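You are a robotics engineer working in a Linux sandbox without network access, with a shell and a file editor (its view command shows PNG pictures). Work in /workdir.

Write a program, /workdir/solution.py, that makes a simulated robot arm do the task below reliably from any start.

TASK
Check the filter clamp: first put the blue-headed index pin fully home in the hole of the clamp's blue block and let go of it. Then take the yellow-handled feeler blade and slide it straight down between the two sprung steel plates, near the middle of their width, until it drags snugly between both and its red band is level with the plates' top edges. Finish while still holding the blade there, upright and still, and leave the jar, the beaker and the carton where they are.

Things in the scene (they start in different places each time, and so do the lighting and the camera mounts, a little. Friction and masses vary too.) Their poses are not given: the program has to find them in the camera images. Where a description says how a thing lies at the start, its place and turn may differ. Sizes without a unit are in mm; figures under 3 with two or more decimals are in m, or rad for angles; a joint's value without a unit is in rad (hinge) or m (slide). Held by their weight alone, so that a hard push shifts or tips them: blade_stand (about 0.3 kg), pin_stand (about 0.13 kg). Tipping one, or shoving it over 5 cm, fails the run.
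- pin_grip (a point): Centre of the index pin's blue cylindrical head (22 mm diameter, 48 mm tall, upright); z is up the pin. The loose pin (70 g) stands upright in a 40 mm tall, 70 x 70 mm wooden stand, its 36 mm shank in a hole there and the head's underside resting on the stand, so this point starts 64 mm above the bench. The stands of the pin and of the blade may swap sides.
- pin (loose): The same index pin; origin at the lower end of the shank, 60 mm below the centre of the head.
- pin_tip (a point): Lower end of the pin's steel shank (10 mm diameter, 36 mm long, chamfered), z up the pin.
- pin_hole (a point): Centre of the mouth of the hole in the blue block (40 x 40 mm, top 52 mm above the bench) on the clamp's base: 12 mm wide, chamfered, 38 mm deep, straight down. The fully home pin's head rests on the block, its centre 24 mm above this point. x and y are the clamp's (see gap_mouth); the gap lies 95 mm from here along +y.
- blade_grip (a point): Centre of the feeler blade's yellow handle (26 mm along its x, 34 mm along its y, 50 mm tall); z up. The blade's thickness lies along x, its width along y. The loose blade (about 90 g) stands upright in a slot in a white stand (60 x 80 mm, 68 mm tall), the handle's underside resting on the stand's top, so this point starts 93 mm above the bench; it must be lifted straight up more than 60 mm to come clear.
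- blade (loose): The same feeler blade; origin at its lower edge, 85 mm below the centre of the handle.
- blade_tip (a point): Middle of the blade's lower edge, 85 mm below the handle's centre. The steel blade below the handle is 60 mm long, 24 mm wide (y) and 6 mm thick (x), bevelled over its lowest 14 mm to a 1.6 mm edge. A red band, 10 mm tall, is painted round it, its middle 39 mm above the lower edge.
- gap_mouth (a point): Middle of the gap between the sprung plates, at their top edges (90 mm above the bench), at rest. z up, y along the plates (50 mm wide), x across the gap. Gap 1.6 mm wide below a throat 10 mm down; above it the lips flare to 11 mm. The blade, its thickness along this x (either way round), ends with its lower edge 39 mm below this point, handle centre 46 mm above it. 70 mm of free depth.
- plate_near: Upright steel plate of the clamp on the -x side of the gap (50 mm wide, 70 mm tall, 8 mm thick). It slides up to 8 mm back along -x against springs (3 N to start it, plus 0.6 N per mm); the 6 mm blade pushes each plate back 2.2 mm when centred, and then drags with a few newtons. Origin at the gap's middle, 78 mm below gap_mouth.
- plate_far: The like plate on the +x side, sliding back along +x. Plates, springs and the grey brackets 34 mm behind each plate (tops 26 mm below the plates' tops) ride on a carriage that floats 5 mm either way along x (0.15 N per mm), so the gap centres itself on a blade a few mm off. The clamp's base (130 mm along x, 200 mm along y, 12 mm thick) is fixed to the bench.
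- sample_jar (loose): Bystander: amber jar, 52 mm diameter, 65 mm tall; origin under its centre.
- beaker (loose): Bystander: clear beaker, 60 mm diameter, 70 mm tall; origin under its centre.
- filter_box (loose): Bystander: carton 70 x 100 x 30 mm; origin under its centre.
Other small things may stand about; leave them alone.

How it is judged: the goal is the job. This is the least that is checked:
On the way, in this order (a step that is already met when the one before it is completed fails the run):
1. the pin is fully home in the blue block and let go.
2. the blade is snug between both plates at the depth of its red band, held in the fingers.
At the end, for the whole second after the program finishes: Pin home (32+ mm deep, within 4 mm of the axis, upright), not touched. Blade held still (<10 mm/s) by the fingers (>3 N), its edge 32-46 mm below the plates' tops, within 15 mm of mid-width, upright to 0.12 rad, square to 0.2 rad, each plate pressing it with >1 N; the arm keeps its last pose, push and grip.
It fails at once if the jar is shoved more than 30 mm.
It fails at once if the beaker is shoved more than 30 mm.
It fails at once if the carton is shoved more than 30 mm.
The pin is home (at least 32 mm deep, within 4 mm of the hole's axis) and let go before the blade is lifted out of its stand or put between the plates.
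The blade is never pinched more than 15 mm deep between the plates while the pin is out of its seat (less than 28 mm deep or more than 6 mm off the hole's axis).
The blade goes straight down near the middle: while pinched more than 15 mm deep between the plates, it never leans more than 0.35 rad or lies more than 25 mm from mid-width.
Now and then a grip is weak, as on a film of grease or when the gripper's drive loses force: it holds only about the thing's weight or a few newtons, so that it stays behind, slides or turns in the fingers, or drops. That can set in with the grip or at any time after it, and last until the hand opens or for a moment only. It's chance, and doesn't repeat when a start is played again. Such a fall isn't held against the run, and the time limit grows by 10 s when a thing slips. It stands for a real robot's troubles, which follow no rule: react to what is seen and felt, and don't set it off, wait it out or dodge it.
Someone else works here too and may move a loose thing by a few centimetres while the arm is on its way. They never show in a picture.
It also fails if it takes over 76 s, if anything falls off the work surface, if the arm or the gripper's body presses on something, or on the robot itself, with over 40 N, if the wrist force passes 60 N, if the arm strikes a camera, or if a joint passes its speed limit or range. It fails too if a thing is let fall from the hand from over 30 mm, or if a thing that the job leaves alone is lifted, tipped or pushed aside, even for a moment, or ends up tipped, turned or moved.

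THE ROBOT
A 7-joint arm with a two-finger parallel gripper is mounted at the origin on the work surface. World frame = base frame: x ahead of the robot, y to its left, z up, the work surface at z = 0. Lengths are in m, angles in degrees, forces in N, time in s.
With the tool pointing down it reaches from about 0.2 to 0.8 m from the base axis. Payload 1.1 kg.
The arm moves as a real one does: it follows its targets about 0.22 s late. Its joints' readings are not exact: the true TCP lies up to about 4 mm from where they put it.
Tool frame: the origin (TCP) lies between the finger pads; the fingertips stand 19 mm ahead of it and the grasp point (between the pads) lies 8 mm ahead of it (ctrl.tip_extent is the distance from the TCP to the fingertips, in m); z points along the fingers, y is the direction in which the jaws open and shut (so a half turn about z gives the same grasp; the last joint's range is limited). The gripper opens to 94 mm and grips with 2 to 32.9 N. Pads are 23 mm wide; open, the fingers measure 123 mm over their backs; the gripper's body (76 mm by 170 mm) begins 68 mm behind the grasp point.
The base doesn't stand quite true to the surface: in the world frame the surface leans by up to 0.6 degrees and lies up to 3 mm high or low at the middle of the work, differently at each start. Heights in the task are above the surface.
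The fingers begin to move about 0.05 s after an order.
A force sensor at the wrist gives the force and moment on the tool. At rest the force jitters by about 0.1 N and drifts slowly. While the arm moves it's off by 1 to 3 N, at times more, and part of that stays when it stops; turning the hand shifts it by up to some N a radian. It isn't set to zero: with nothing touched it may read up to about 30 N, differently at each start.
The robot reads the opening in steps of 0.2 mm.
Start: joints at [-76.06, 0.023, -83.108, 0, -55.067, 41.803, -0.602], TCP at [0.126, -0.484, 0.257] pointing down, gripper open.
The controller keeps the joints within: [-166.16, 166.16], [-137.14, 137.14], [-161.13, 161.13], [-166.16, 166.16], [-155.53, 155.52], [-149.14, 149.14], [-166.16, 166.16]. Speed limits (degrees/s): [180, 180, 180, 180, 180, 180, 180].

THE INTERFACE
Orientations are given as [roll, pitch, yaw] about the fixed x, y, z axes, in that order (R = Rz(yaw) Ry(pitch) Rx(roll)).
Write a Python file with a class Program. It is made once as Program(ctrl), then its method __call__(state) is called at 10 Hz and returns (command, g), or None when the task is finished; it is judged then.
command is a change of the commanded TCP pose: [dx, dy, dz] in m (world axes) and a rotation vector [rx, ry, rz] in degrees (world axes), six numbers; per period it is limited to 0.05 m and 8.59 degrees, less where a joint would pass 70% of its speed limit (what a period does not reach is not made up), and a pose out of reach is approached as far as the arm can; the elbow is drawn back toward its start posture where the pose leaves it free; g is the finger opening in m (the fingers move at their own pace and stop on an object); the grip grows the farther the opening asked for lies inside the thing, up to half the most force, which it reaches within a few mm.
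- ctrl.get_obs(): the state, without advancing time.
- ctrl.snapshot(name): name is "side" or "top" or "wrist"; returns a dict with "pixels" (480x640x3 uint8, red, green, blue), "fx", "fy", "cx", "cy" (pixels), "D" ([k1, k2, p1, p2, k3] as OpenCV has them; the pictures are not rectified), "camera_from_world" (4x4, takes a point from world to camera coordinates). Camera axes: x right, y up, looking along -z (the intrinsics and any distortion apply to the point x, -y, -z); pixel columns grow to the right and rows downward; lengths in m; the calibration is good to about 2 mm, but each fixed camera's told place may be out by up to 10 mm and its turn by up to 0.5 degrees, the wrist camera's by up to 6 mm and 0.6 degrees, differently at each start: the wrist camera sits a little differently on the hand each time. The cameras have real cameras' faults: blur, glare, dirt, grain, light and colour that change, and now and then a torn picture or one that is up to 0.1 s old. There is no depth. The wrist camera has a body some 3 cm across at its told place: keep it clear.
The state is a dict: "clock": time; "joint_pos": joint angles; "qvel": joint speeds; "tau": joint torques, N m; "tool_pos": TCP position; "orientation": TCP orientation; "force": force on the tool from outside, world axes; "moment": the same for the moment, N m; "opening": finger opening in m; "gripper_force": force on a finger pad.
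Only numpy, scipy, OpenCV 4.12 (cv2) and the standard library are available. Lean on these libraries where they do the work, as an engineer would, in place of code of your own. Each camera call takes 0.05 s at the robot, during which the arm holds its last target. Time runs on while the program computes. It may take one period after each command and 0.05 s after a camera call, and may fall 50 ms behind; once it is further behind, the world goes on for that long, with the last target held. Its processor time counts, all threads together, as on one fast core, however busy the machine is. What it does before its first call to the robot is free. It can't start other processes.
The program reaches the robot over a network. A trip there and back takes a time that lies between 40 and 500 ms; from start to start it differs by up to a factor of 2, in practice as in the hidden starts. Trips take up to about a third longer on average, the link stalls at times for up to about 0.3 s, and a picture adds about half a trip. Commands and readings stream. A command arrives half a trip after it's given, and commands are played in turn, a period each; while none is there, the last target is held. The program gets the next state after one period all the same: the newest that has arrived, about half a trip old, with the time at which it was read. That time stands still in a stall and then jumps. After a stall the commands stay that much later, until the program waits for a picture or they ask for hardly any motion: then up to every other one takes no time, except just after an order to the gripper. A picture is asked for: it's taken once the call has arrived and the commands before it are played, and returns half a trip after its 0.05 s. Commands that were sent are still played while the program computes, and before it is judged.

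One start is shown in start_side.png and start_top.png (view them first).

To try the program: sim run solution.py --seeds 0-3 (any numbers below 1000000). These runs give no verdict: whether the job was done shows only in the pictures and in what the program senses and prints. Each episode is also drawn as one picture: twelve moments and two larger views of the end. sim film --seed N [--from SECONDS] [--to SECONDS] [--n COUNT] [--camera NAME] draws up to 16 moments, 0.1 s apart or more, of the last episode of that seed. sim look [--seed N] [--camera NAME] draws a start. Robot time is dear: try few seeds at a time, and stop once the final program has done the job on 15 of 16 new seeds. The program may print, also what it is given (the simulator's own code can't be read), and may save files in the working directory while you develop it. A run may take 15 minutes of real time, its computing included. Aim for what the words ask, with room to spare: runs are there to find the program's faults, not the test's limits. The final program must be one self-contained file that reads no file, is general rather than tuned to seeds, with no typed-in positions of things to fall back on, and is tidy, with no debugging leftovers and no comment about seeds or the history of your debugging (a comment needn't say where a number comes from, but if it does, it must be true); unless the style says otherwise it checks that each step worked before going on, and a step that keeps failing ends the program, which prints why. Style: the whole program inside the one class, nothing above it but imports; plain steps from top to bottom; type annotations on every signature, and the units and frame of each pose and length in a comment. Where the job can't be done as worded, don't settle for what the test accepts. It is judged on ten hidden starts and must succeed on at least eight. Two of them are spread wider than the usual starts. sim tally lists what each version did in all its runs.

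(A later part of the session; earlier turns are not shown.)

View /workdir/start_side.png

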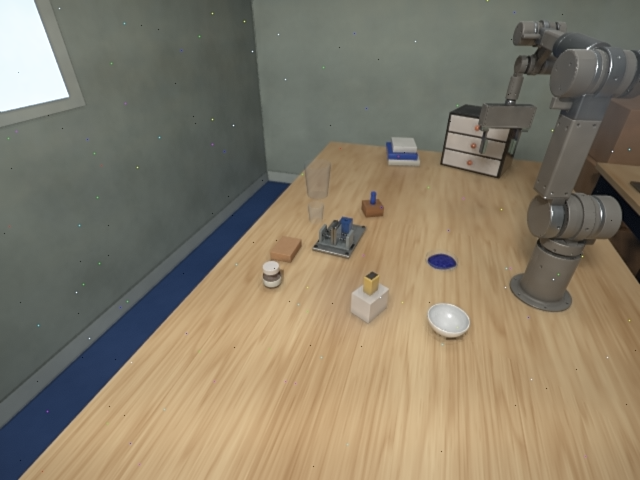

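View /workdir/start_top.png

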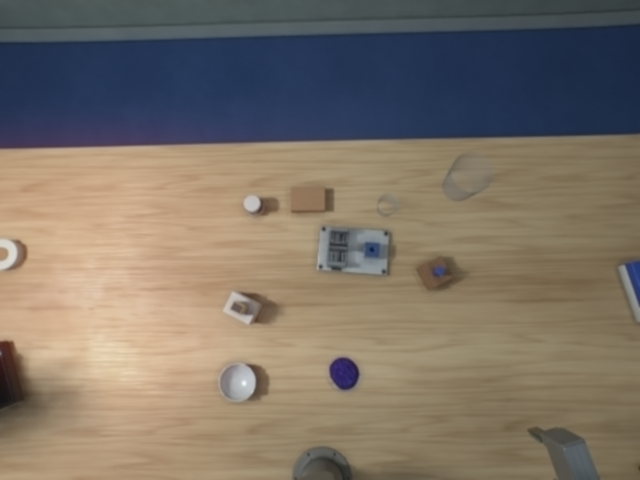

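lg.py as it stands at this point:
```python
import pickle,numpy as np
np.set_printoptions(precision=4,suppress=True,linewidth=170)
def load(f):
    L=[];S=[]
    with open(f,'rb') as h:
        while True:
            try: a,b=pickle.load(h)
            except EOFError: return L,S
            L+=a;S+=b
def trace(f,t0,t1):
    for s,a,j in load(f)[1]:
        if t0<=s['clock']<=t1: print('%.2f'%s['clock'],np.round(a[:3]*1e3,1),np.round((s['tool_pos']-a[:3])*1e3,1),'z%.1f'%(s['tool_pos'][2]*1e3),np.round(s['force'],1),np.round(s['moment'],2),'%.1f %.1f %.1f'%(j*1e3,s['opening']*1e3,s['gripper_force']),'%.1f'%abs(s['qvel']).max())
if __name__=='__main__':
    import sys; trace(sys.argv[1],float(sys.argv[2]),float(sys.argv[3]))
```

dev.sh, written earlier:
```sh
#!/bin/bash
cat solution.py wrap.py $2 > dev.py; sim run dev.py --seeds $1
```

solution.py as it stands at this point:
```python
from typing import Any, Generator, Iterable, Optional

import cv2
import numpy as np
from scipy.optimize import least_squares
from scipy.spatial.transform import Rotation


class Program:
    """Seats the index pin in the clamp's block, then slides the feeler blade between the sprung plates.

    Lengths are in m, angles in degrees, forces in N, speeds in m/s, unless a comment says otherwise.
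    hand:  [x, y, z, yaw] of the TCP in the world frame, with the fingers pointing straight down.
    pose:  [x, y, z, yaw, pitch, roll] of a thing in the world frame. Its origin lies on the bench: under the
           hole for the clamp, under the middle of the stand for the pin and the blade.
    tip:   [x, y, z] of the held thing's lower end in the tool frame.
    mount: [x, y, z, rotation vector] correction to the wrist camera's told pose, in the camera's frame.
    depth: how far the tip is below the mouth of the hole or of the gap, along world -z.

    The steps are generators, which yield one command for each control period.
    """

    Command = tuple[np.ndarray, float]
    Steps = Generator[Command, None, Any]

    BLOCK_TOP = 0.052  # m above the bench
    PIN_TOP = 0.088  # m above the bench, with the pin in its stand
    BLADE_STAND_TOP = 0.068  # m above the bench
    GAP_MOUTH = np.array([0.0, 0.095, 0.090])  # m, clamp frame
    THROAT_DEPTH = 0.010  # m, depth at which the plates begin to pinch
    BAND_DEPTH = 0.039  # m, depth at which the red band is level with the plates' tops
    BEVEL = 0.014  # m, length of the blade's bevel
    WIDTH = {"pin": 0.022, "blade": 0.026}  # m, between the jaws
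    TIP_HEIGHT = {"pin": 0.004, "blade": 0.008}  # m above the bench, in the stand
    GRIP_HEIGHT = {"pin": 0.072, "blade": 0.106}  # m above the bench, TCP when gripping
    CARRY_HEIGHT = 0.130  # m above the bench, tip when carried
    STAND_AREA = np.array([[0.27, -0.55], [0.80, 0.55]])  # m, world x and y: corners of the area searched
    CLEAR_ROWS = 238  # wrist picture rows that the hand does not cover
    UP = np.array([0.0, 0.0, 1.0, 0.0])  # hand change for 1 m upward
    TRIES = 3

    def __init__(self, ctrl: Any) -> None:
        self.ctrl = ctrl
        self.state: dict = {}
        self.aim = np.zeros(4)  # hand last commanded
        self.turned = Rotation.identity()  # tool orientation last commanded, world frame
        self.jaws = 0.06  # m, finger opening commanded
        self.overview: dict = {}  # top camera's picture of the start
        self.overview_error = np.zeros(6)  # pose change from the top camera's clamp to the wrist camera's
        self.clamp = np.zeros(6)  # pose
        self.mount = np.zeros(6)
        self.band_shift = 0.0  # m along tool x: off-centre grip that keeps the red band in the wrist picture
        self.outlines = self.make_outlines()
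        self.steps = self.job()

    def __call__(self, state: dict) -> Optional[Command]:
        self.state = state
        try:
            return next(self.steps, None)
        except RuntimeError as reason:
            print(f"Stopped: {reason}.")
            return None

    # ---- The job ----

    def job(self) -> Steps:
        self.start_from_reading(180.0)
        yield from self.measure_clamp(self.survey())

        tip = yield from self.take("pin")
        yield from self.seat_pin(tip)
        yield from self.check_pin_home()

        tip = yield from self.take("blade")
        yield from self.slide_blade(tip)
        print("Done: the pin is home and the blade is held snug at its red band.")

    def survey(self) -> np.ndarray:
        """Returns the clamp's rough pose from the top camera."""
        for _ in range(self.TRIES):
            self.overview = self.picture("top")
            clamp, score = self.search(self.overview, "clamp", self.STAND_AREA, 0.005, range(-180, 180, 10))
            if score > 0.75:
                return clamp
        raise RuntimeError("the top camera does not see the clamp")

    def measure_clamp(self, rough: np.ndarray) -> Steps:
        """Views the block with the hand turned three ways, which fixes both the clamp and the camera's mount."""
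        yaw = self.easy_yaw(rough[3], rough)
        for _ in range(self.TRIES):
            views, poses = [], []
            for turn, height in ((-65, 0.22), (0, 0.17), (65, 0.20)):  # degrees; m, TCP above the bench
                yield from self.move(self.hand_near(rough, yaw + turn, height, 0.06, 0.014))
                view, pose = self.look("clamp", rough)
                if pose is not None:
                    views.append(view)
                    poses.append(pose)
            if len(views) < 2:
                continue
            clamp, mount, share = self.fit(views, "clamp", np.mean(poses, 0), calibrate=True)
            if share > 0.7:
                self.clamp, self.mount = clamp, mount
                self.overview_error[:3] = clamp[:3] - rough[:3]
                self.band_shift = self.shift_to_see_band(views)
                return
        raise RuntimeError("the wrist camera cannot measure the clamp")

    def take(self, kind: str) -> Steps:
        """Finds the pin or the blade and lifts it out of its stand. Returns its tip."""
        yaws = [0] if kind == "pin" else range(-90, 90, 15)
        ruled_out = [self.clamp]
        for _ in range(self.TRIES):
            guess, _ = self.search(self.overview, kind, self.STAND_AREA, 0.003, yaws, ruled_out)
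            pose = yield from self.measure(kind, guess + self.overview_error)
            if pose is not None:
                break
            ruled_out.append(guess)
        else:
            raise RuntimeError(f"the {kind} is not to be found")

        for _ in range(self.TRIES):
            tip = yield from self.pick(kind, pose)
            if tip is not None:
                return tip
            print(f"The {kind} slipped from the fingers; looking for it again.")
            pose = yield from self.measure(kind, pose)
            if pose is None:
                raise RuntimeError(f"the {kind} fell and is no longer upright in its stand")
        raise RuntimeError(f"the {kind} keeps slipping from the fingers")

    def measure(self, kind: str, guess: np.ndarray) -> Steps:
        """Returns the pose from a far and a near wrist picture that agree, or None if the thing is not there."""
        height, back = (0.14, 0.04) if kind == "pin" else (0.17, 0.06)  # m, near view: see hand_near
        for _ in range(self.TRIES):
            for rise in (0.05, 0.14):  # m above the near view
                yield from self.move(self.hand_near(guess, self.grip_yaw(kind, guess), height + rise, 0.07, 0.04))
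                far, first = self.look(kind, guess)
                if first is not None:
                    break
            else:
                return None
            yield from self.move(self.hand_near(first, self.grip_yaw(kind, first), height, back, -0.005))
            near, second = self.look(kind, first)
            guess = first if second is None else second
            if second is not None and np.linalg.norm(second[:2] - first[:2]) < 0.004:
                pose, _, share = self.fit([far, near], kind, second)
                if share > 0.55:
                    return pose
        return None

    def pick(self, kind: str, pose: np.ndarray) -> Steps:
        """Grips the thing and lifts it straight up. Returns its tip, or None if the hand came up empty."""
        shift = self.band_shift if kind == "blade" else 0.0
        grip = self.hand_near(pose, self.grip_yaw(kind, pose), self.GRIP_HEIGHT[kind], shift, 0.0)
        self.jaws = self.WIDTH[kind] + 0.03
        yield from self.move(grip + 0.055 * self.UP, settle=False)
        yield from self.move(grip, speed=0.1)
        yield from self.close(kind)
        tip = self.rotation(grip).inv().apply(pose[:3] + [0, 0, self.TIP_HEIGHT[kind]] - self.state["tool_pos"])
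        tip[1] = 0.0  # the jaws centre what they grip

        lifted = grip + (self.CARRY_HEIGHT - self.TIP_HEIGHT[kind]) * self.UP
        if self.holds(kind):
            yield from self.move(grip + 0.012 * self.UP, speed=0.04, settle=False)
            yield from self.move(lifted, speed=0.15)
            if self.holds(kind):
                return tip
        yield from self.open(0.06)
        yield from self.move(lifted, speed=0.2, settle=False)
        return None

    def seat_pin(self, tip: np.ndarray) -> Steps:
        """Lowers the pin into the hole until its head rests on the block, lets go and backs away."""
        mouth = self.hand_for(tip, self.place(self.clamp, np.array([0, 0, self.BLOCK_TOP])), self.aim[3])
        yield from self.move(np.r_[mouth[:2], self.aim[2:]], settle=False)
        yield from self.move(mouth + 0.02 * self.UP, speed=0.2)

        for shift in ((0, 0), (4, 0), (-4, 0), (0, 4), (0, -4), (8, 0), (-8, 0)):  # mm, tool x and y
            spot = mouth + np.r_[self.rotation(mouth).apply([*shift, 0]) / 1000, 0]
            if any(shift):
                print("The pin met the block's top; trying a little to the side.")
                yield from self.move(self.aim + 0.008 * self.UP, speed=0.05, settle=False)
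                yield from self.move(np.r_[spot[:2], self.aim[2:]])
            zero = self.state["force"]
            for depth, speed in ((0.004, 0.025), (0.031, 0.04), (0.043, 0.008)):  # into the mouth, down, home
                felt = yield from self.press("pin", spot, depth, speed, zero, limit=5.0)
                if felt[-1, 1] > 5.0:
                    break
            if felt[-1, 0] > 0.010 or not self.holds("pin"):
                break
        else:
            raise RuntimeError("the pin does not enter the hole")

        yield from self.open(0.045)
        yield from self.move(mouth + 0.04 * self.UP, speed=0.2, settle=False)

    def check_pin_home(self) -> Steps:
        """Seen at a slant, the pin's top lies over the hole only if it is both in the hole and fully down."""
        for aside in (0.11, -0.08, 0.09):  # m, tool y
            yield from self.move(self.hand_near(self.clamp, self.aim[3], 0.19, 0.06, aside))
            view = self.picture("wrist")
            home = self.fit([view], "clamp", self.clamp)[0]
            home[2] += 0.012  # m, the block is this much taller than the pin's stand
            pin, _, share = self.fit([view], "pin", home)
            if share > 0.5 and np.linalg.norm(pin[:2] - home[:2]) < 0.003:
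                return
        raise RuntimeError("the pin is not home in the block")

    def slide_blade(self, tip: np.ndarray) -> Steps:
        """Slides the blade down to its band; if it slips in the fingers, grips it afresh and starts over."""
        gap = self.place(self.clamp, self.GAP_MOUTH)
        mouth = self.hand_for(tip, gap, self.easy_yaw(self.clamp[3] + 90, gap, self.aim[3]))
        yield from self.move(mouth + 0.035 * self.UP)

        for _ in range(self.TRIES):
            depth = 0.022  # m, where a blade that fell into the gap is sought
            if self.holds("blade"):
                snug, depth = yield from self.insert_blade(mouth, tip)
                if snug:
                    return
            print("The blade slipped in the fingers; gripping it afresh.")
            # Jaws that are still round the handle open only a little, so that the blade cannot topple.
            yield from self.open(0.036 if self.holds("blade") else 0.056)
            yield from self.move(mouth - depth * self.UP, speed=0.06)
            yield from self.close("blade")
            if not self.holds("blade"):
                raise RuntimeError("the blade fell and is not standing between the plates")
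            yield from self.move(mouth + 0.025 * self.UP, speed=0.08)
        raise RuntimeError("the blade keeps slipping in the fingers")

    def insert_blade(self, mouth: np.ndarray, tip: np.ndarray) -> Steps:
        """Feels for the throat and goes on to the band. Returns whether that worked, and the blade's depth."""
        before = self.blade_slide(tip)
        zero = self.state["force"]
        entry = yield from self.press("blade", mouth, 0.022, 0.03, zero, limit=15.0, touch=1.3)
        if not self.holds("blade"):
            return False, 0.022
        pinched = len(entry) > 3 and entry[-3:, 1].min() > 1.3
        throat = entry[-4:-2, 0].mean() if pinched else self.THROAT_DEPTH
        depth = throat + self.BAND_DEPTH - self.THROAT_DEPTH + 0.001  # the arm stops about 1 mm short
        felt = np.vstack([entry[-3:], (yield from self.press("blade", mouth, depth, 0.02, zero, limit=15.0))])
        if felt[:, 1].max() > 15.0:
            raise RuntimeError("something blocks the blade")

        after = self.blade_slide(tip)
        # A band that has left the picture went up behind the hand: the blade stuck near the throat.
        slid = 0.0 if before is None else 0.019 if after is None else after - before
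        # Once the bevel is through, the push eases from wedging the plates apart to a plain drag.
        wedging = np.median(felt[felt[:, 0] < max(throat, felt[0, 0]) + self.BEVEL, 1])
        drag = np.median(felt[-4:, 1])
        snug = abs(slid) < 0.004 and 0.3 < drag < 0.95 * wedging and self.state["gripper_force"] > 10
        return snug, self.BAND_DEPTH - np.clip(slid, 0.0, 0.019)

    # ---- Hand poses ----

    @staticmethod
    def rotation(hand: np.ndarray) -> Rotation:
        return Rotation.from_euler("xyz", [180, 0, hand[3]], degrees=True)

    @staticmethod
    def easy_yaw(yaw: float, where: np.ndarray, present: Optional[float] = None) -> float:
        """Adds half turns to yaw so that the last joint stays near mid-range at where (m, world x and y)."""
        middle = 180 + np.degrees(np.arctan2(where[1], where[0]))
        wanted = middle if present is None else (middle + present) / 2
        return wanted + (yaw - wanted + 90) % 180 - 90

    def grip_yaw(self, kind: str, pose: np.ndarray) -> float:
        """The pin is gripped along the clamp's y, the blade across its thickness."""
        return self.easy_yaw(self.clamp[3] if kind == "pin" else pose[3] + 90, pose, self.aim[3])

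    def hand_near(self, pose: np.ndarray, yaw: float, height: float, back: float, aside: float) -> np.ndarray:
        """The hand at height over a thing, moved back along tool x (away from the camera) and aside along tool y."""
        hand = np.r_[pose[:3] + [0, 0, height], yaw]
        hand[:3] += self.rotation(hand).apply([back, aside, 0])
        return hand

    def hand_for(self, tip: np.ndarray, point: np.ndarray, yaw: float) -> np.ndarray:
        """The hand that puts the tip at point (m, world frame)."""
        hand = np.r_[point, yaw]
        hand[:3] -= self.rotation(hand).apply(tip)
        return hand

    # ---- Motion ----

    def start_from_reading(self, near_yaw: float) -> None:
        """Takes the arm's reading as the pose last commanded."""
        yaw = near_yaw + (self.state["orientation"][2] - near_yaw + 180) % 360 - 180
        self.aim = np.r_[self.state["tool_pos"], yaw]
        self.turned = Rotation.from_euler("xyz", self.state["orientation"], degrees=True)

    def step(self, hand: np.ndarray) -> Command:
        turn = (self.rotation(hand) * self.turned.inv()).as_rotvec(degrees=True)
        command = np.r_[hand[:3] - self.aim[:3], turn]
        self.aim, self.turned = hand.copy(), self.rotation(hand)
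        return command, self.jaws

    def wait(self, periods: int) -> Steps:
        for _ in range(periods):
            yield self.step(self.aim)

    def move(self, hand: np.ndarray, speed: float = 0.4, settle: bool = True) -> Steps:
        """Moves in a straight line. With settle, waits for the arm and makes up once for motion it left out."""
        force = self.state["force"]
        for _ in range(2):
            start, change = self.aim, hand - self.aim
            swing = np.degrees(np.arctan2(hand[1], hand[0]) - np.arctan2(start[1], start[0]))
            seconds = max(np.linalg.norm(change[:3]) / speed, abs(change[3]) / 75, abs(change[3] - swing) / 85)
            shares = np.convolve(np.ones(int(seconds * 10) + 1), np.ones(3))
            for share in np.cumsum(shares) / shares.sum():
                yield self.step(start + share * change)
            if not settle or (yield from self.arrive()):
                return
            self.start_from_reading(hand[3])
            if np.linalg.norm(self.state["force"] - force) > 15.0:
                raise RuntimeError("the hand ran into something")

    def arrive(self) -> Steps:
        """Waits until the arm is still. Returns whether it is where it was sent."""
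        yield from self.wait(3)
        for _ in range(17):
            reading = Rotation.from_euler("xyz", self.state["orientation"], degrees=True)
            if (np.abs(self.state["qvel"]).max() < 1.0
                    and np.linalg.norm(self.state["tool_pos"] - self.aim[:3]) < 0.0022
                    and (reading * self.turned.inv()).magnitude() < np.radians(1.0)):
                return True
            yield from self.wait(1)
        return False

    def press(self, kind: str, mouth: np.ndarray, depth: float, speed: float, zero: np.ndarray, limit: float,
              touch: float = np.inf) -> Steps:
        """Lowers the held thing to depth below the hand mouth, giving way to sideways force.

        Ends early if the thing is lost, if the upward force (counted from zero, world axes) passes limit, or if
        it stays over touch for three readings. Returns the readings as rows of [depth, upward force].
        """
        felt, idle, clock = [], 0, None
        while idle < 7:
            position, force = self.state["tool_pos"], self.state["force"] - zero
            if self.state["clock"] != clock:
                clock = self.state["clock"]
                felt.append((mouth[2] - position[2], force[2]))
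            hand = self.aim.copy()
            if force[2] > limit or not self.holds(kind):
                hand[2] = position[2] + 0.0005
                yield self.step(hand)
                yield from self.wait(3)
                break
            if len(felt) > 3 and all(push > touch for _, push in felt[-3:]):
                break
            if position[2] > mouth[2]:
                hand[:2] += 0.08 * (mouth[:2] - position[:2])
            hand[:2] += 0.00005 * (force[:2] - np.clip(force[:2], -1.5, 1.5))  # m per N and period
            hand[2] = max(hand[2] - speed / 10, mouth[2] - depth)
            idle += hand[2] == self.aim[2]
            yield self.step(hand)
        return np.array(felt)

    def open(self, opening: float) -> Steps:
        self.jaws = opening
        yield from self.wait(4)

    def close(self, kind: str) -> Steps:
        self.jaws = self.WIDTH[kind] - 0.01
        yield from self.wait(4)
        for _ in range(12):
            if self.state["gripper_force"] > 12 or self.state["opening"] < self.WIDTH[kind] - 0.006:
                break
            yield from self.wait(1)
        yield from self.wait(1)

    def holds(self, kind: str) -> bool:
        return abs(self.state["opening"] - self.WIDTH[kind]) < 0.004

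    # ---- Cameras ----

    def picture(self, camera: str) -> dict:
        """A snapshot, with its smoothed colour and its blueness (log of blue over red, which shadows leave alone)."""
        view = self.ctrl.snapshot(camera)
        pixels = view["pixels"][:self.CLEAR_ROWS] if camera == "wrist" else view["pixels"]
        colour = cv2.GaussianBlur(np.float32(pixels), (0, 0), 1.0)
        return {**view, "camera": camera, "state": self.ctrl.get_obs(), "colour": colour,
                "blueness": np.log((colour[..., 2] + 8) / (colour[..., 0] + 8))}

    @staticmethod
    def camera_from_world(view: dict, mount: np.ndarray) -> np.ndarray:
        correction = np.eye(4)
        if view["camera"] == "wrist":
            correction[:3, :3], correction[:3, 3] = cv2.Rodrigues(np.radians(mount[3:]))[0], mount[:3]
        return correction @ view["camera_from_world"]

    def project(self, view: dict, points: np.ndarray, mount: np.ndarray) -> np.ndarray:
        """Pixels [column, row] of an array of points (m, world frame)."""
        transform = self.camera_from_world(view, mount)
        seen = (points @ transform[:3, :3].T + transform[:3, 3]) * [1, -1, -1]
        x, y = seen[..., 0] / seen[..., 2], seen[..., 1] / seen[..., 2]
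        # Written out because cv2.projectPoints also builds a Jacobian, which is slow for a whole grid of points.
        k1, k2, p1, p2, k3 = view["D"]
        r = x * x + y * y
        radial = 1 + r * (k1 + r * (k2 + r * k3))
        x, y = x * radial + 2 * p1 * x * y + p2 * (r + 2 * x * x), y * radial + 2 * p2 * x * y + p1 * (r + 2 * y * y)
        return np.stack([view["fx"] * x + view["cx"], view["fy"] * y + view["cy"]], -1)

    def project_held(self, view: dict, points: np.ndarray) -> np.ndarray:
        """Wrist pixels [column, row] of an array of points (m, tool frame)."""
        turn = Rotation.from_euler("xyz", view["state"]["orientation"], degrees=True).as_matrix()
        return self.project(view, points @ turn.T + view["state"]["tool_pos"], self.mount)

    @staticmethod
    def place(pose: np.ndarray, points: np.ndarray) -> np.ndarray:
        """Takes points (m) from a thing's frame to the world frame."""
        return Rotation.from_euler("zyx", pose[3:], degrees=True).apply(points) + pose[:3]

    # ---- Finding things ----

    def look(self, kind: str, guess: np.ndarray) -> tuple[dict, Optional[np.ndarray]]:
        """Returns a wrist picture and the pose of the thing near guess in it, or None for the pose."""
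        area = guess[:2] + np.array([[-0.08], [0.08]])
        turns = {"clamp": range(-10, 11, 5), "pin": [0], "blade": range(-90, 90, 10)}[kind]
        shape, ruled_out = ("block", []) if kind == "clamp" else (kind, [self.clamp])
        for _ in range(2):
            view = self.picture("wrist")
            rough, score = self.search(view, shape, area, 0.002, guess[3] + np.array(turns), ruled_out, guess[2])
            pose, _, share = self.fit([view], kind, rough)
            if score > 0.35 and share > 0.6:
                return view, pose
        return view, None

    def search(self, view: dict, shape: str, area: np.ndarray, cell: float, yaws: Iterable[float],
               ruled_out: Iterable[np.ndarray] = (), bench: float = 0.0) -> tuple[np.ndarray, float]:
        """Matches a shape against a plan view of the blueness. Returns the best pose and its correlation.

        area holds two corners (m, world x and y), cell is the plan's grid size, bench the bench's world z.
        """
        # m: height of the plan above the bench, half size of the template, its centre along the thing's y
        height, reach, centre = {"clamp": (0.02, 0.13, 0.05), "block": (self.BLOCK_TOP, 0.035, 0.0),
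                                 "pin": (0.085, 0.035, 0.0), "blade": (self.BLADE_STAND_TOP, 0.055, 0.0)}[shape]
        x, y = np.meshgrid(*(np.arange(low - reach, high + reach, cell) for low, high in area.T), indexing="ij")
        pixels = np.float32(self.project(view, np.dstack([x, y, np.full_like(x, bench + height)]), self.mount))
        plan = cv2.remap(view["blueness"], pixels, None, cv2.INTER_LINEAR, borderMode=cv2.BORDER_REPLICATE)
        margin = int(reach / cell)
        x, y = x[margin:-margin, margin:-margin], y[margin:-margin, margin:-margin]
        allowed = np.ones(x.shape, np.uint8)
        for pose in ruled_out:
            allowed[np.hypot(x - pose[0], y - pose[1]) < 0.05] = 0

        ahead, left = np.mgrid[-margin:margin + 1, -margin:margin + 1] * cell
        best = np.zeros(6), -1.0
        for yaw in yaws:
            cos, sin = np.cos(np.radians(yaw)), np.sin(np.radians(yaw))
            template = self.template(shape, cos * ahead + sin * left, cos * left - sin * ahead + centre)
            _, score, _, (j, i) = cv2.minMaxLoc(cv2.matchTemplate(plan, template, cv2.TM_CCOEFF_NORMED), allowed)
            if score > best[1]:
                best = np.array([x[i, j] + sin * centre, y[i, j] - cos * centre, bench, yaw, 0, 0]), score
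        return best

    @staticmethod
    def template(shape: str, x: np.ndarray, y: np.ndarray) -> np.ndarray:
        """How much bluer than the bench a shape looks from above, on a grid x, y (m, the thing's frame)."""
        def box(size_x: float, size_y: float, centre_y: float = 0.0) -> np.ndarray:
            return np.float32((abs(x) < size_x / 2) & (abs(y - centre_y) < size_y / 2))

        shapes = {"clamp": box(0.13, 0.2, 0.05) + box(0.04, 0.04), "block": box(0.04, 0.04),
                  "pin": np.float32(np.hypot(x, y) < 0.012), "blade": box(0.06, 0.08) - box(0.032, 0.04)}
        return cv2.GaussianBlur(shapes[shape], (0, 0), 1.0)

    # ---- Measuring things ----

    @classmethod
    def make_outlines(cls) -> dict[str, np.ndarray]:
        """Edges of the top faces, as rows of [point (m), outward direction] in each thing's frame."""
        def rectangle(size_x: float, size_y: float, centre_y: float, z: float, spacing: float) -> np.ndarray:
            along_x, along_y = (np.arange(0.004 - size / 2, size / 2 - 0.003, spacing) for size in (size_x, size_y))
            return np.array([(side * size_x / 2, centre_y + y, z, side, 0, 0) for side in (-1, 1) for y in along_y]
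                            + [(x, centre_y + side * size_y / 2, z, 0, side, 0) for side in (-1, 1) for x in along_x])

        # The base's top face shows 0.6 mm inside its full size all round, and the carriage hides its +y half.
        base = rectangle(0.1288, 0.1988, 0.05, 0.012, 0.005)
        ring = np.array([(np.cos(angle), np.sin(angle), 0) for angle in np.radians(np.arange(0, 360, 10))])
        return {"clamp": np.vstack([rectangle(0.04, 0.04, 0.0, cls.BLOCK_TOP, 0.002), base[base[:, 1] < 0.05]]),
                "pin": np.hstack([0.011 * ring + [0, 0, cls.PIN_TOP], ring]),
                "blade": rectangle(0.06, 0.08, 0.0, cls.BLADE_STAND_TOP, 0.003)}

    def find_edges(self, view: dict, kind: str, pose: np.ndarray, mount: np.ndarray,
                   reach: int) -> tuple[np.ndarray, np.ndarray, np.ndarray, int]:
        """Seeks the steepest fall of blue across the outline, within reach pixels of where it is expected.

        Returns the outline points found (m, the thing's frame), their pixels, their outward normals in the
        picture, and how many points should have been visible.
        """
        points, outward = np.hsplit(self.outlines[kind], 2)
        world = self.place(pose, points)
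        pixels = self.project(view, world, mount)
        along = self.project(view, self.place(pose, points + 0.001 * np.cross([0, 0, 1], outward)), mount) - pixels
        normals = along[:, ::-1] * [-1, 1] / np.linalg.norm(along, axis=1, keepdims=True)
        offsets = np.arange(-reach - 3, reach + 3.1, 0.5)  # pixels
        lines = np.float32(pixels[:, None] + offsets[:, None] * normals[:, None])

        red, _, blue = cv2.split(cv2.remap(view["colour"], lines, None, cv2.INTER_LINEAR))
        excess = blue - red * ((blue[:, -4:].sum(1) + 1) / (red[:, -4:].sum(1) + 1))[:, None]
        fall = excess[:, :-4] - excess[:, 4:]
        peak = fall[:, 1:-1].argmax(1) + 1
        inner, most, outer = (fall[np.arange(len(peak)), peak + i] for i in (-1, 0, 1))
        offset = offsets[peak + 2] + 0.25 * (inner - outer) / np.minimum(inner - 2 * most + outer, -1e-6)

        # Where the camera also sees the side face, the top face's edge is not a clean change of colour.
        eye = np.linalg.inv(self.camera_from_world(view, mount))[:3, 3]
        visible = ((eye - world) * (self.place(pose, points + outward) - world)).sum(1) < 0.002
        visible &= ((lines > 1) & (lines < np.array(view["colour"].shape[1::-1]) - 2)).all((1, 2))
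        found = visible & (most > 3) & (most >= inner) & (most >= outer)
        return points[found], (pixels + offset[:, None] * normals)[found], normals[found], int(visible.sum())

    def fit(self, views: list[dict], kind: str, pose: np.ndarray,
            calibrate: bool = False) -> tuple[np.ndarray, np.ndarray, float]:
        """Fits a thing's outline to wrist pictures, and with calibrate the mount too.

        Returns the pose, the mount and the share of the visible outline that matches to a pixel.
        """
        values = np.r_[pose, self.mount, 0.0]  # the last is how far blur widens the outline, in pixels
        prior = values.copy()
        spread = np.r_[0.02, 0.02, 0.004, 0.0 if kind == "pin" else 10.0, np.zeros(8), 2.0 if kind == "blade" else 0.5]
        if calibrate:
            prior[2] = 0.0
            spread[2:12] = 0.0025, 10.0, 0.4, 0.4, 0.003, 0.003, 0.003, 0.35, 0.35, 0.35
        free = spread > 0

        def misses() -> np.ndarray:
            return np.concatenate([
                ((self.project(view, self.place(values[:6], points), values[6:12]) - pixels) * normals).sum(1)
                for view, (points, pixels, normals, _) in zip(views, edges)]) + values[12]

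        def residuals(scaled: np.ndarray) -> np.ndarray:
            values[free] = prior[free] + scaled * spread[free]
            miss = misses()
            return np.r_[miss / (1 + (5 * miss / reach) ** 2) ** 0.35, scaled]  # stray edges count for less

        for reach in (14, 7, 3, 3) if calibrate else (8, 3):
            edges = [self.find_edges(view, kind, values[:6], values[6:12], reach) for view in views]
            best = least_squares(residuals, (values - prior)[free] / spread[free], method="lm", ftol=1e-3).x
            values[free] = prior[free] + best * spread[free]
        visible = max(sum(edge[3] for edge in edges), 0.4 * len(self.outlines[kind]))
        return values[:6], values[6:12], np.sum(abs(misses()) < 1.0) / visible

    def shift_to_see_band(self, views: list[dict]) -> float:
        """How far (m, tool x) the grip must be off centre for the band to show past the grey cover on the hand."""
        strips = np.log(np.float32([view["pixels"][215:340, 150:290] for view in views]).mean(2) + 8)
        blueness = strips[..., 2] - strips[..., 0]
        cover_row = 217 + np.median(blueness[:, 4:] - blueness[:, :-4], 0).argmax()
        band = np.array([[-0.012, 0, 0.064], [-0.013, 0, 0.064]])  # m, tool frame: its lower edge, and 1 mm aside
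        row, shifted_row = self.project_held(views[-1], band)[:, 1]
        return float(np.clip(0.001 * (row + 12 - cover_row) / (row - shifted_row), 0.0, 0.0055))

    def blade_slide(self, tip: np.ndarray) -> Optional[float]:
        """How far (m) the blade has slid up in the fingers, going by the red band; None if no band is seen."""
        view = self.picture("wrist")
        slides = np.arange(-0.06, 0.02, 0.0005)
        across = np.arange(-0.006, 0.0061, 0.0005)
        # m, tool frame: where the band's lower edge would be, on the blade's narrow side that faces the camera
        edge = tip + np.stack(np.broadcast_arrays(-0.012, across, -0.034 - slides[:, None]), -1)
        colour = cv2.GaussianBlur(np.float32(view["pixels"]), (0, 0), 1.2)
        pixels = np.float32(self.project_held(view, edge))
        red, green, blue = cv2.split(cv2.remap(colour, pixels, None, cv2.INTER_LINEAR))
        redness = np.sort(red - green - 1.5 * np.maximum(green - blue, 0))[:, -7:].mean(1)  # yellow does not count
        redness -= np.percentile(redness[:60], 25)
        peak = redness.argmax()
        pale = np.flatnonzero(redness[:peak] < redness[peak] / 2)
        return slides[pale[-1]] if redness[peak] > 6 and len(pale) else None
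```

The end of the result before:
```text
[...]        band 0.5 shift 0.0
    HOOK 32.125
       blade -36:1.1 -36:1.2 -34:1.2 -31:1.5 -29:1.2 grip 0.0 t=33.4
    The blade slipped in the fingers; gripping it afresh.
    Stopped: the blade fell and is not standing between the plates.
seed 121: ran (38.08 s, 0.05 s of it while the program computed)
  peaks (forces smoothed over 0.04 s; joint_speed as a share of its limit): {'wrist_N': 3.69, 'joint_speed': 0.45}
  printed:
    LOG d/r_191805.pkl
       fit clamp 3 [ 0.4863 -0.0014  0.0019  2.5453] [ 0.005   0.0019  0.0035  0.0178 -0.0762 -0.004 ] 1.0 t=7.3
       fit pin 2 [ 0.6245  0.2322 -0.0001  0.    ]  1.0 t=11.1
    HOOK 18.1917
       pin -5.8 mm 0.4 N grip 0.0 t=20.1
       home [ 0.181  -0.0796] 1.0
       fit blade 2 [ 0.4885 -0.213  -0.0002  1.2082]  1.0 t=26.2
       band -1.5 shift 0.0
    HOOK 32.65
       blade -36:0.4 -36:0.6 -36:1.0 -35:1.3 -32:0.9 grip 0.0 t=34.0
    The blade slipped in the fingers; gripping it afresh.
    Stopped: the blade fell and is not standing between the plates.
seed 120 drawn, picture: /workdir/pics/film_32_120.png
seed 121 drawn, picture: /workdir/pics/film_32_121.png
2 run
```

```bash
cd /workdir; python3 - <<'E'
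from lg import *; import cv2
L,S=load('d/r_191806.pkl'); W=[l[1]['pixels'][:300,:,::-1] for l in L if l[0]=='wrist']
cv2.imwrite('m.png',np.vstack([np.hstack(W[i:i+3]) for i in (0,3,6)]))
E
sim film --seed 121 --from 32.6 --to 34.1 --n 16 --camera wrist
```

View /workdir/m.png

View /workdir/pics/film_32_121.png

```text
picture: /workdir/pics/part_1_121.png
```

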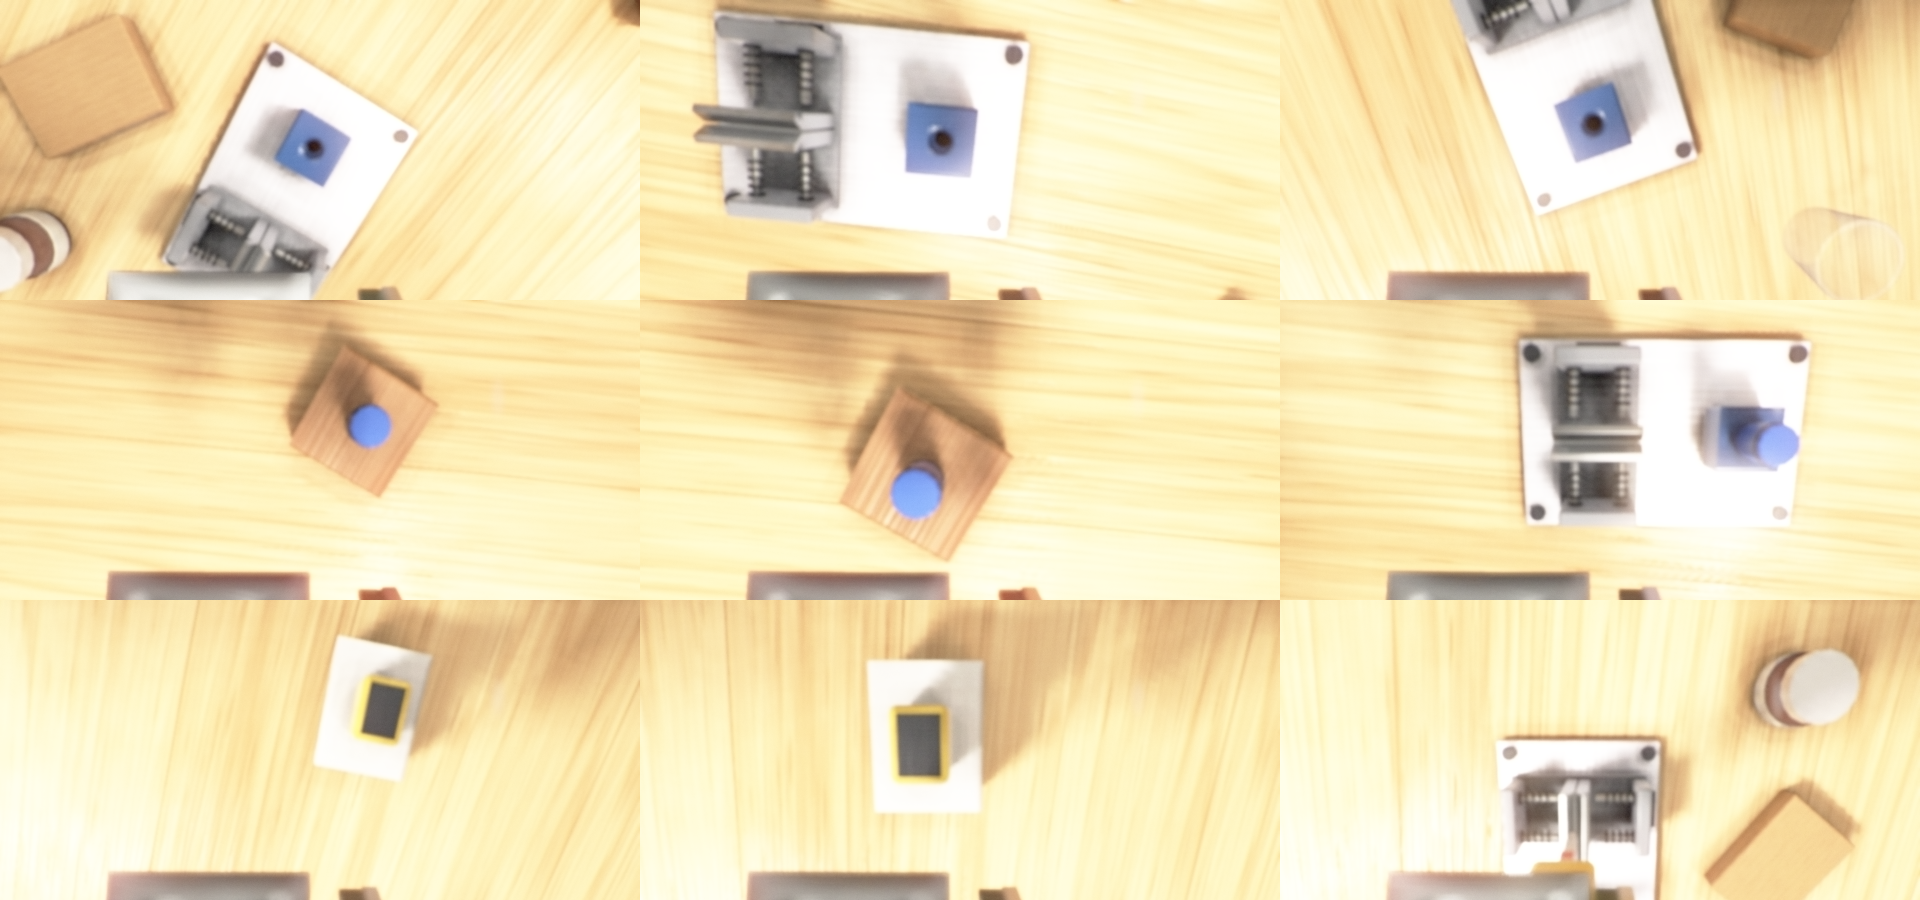

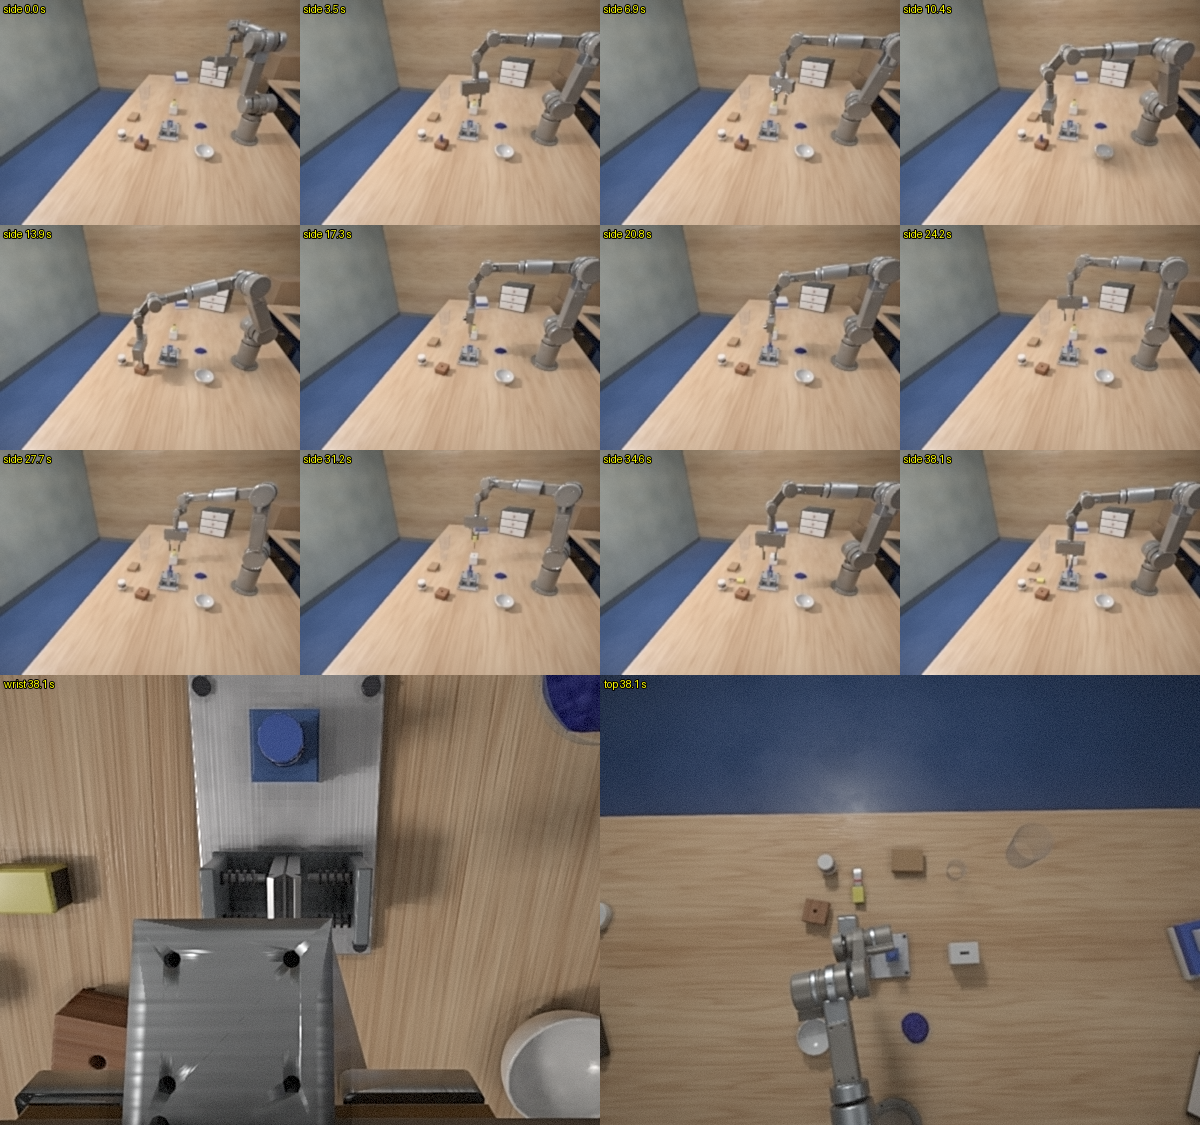

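View /workdir/pics/part_1_121.png

View /workdir/pics/film_32_120.png

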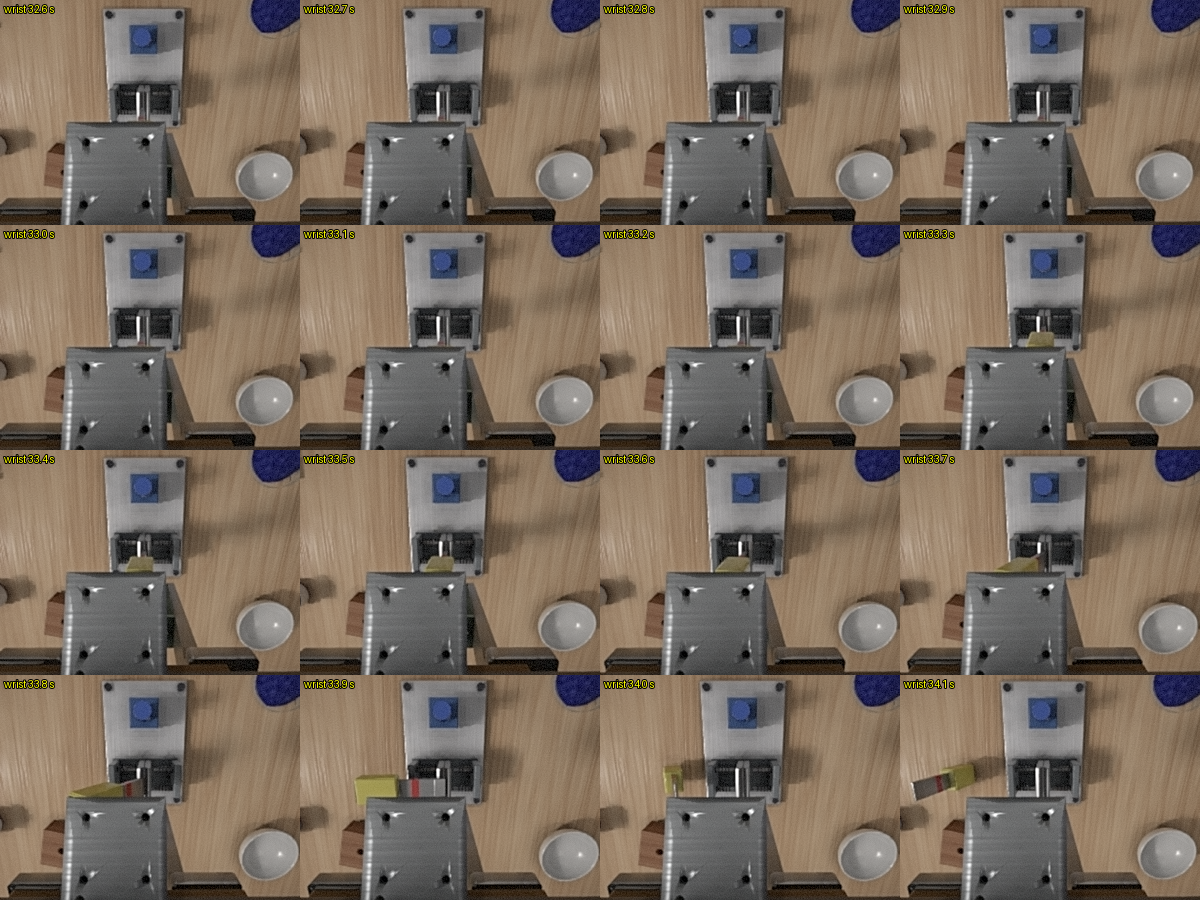

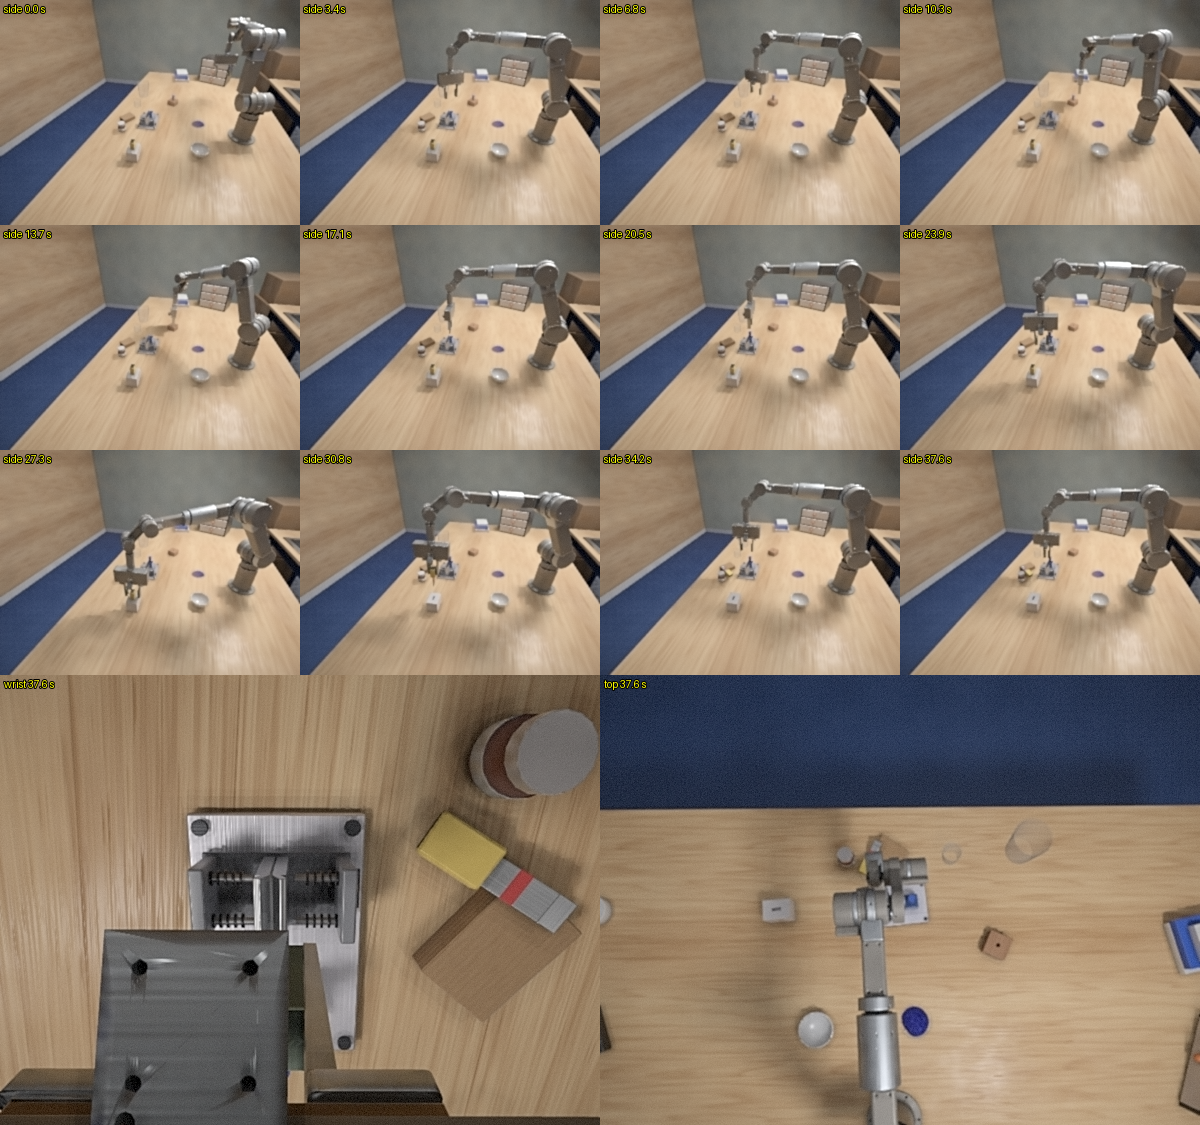

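```bash
cd /workdir; python3 - <<'E'
s=open('solution.py').read()
a=s.index('        yield from self.move(mouth + 0.035 * self.UP)'); b=s.index('    # ---- Hand poses')
s=s[:a]+'''        yield from self.move(np.r_[mouth[:2], self.aim[2], mouth[3]], settle=False)

        for _ in range(self.TRIES):
            yield from self.move(mouth + 0.010 * self.UP, speed=0.08)
            snug, depth = yield from self.insert_blade(mouth, tip)
            if snug:
                return
            print("The blade slipped in the fingers; gripping it afresh.")
            yield from self.open(0.036)  # only a little, so that the blade cannot topple
            yield from self.move(mouth - depth * self.UP, speed=0.06)
            yield from self.close("blade")
        raise RuntimeError("the blade keeps slipping in the fingers")

    def insert_blade(self, mouth: np.ndarray, tip: np.ndarray) -> Steps:
        """Feels for the throat and goes on to the band. Returns whether that worked, and the blade's depth."""
        before = self.blade_slide(tip)
        if before is not None and before < -0.010:  # it hangs low in the fingers: start clear of the throat
            yield from self.move(self.aim - before * self.UP, speed=0.08)
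        zero = self.state["force"]
        entry = yield from self.press("blade", mouth, 0.030, 0.025, zero, limit=15.0, touch=1.3)
        pinched = len(entry) > 3 and entry[-3:, 1].min() > 1.3
        throat = entry[-4:-2, 0].mean() if pinched else self.THROAT_DEPTH
        depth = throat + self.BAND_DEPTH - self.THROAT_DEPTH
        # The arm stops about 1 mm short of its target.
        felt = np.vstack([entry, (yield from self.press("blade", mouth, depth + 0.001, 0.02, zero, limit=15.0))])
        if not self.holds("blade"):
            raise RuntimeError("the blade fell out of the fingers")
        if felt[:, 1].max() > 15.0:
            raise RuntimeError("something blocks the blade")

        # Once the bevel is through, the push eases from wedging the plates apart to a plain drag.
        wedging = np.interp(throat + self.BEVEL * np.linspace(0.25, 0.9, 5), *felt[felt[:, 0].argsort()].T).mean()
        drag = np.median(felt[-4:, 1])
        gripped_and_through = self.state["gripper_force"] > 10 and 0.3 < drag < 0.95 * wedging
        after = self.blade_slide(tip)
        if after is None:  # a band that was in the picture has gone up behind the hand
            return gripped_and_through and before is None, 0.020
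        stayed = before is not None and abs(after - before) < 0.004
        return gripped_and_through and stayed, np.clip(depth - after, self.THROAT_DEPTH, self.BAND_DEPTH)

'''+s[b:]
s=s.replace("np.sum(abs(misses()) < 1.0)","np.sum(abs(misses()) < 1.5)").replace("matches to a pixel.","matches to 1.5 pixels.").replace("score > 0.35 and share > 0.6","score > 0.35 and share > 0.55")
open('solution.py','w').write(s)
E
cat > h_c.py <<'E'
# fault: grip goes slack at the hover above the gap and stays so until the hand opens
_P1=Program
class Program(_P1):
    phase=0
    def __call__(s,st):
        r=super().__call__(st)
        if r is None: return r
        if s.phase==0 and abs(r[1]-.016)<1e-6 and np.linalg.norm(st['tool_pos'][:2]-s.place(s.clamp,np.array([0,.095,0]))[:2])<.008 and st['tool_pos'][2]<s.clamp[2]+.201: s.phase=1; print('HOOK',st['clock'])
        if s.phase==1:
            if r[1]>.02: s.phase=2
            else: return r[0],.0266
        return r
E
cat > h_d.py <<'E'
# fault: grip goes slack for a moment at the hover above the gap
_P1=Program
class Program(_P1):
    n=0
    def __call__(s,st):
        r=super().__call__(st)
        if r is None: return r
        if s.n==0 and abs(r[1]-.016)<1e-6 and np.linalg.norm(st['tool_pos'][:2]-s.place(s.clamp,np.array([0,.095,0]))[:2])<.008 and st['tool_pos'][2]<s.clamp[2]+.215: s.n=1; print('HOOK',st['clock'])
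        if 1<=s.n<3: s.n+=1; return r[0],.0268
        return r
E
./dev.sh 120 h_c.py; ./dev.sh 122 h_d.py; ./dev.sh 123 h_stall.py
```

```text
seed 120: ran (46.9 s, 0.13 s of it while the program computed)
  peaks (forces smoothed over 0.04 s; joint_speed as a share of its limit): {'wrist_N': 2.37, 'joint_speed': 0.43}
  printed:
    LOG d/r_192909.pkl
       fit clamp 1 [ 0.6322 -0.0597 -0.0014  4.8952]  0.71 t=5.1
       fit clamp 3 [ 0.6316 -0.0609  0.0013  4.7517] [-0.0011  0.0002  0.002   0.0264 -0.0651 -0.0039] 0.97 t=7.1
       fit pin 2 [ 0.496  -0.3208 -0.0048  0.    ]  1.0 t=10.7
       pin 42.1 mm 0.3 N grip 16.5 t=22.7
       fit clamp 1 [ 0.63   -0.0584  0.0004  4.6826]  0.69 t=25.1
       home [-0.2992 -0.5797] 0.75
       fit blade 2 [ 0.6116  0.3426 -0.0061  4.0992]  1.0 t=29.1
    HOOK 35.875
       band -10.5 shift 0.0
       blade 25:0.2 27:0.0 28:-0.0 29:0.2 29:0.0 grip 0.0 t=40.0
       blade 29:0.1 29:0.1 31:0.1 34:0.4 38:-0.3 39:0.2 grip 0.0 t=41.2
       band None shift 0.0
    The blade slipped in the fingers; gripping it afresh.
       band None shift 0.0
       blade -10:0.0 grip 0.0 t=45.0
       blade -11:0.0 grip 0.0 t=45.5
    Stopped: the blade fell out of the fingers.
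seed 120 drawn, picture: /workdir/pics/film_33_120.png
1 run
seed 122: ran (41.9 s, 0.12 s of it while the program computed)
  peaks (forces smoothed over 0.04 s; joint_speed as a share of its limit): {'wrist_N': 17.89, 'joint_speed': 0.45}
  printed:
    LOG d/r_193599.pkl
       fit clamp 3 [  0.512   -0.084   -0.0021 -10.7772] [ 0.0033 -0.0011 -0.0034 -0.165   0.0236  0.0265] 1.0 t=7.3
       fit pin 2 [ 0.5779 -0.2552 -0.0015  0.    ]  1.0 t=11.0
       pin 36.6 mm 8.7 N grip 16.5 t=22.4
       home [ 0.1653 -1.4828] 1.0
       fit blade 2 [  0.6085   0.3694  -0.0001 -21.4649]  1.0 t=28.7
    HOOK 35.55
       band -21.0 shift 0.0
       blade -17:0.6 -13:0.4 -11:2.5 -8:2.7 -5:2.8 grip 16.4 t=38.9
       blade -5:2.8 1:3.4 6:1.7 10:2.0 14:1.8 17:1.9 17:1.9 grip 16.4 t=40.2
       band -22.0 shift 0.0
    Done: the pin is home and the blade is held snug at its red band.
seed 122 drawn, picture: /workdir/pics/film_34_122.png
1 run
seed 123: ran (47.79 s, 0.16 s of it while the program computed)
  peaks (forces smoothed over 0.04 s; joint_speed as a share of its limit): {'wrist_N': 14.97, 'joint_speed': 0.5}
  printed:
    LOG d/r_194287.pkl
       fit clamp 3 [  0.6279  -0.1556   0.0012 -11.0364] [ 0.0005 -0.0018  0.0013 -0.0479 -0.093  -0.0273] 1.0 t=7.4
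       fit pin 2 [0.5655 0.2269 0.004  0.    ]  1.0 t=11.5
       pin 35.1 mm 9.1 N grip 16.4 t=23.6
       home [ 0.6261 -0.1589] 1.0
       fit blade 2 [  0.4386  -0.2086   0.0035 -24.8938]  1.0 t=29.8
       band -0.5 shift 0.0
    HOOK 37.975
       blade 5:0.1 7:0.1 9:2.4 11:2.5 14:2.8 grip 16.4 t=38.2
       blade 14:2.8 20:1.7 25:1.3 28:1.1 33:1.4 36:1.1 37:1.2 grip 0.0 t=39.6
       band 18.0 shift 0.0
    The blade slipped in the fingers; gripping it afresh.
       band 2.5 shift 0.0
       blade 4:0.6 9:0.8 11:2.8 13:2.9 17:2.7 grip 16.4 t=44.7
       blade 17:2.7 22:3.3 28:1.5 32:2.0 35:2.2 38:2.1 39:1.9 grip 16.5 t=46.1
       band 2.0 shift 0.0
    Done: the pin is home and the blade is held snug at its red band.
seed 123 drawn, picture: /workdir/pics/film_35_123.png
1 run
```

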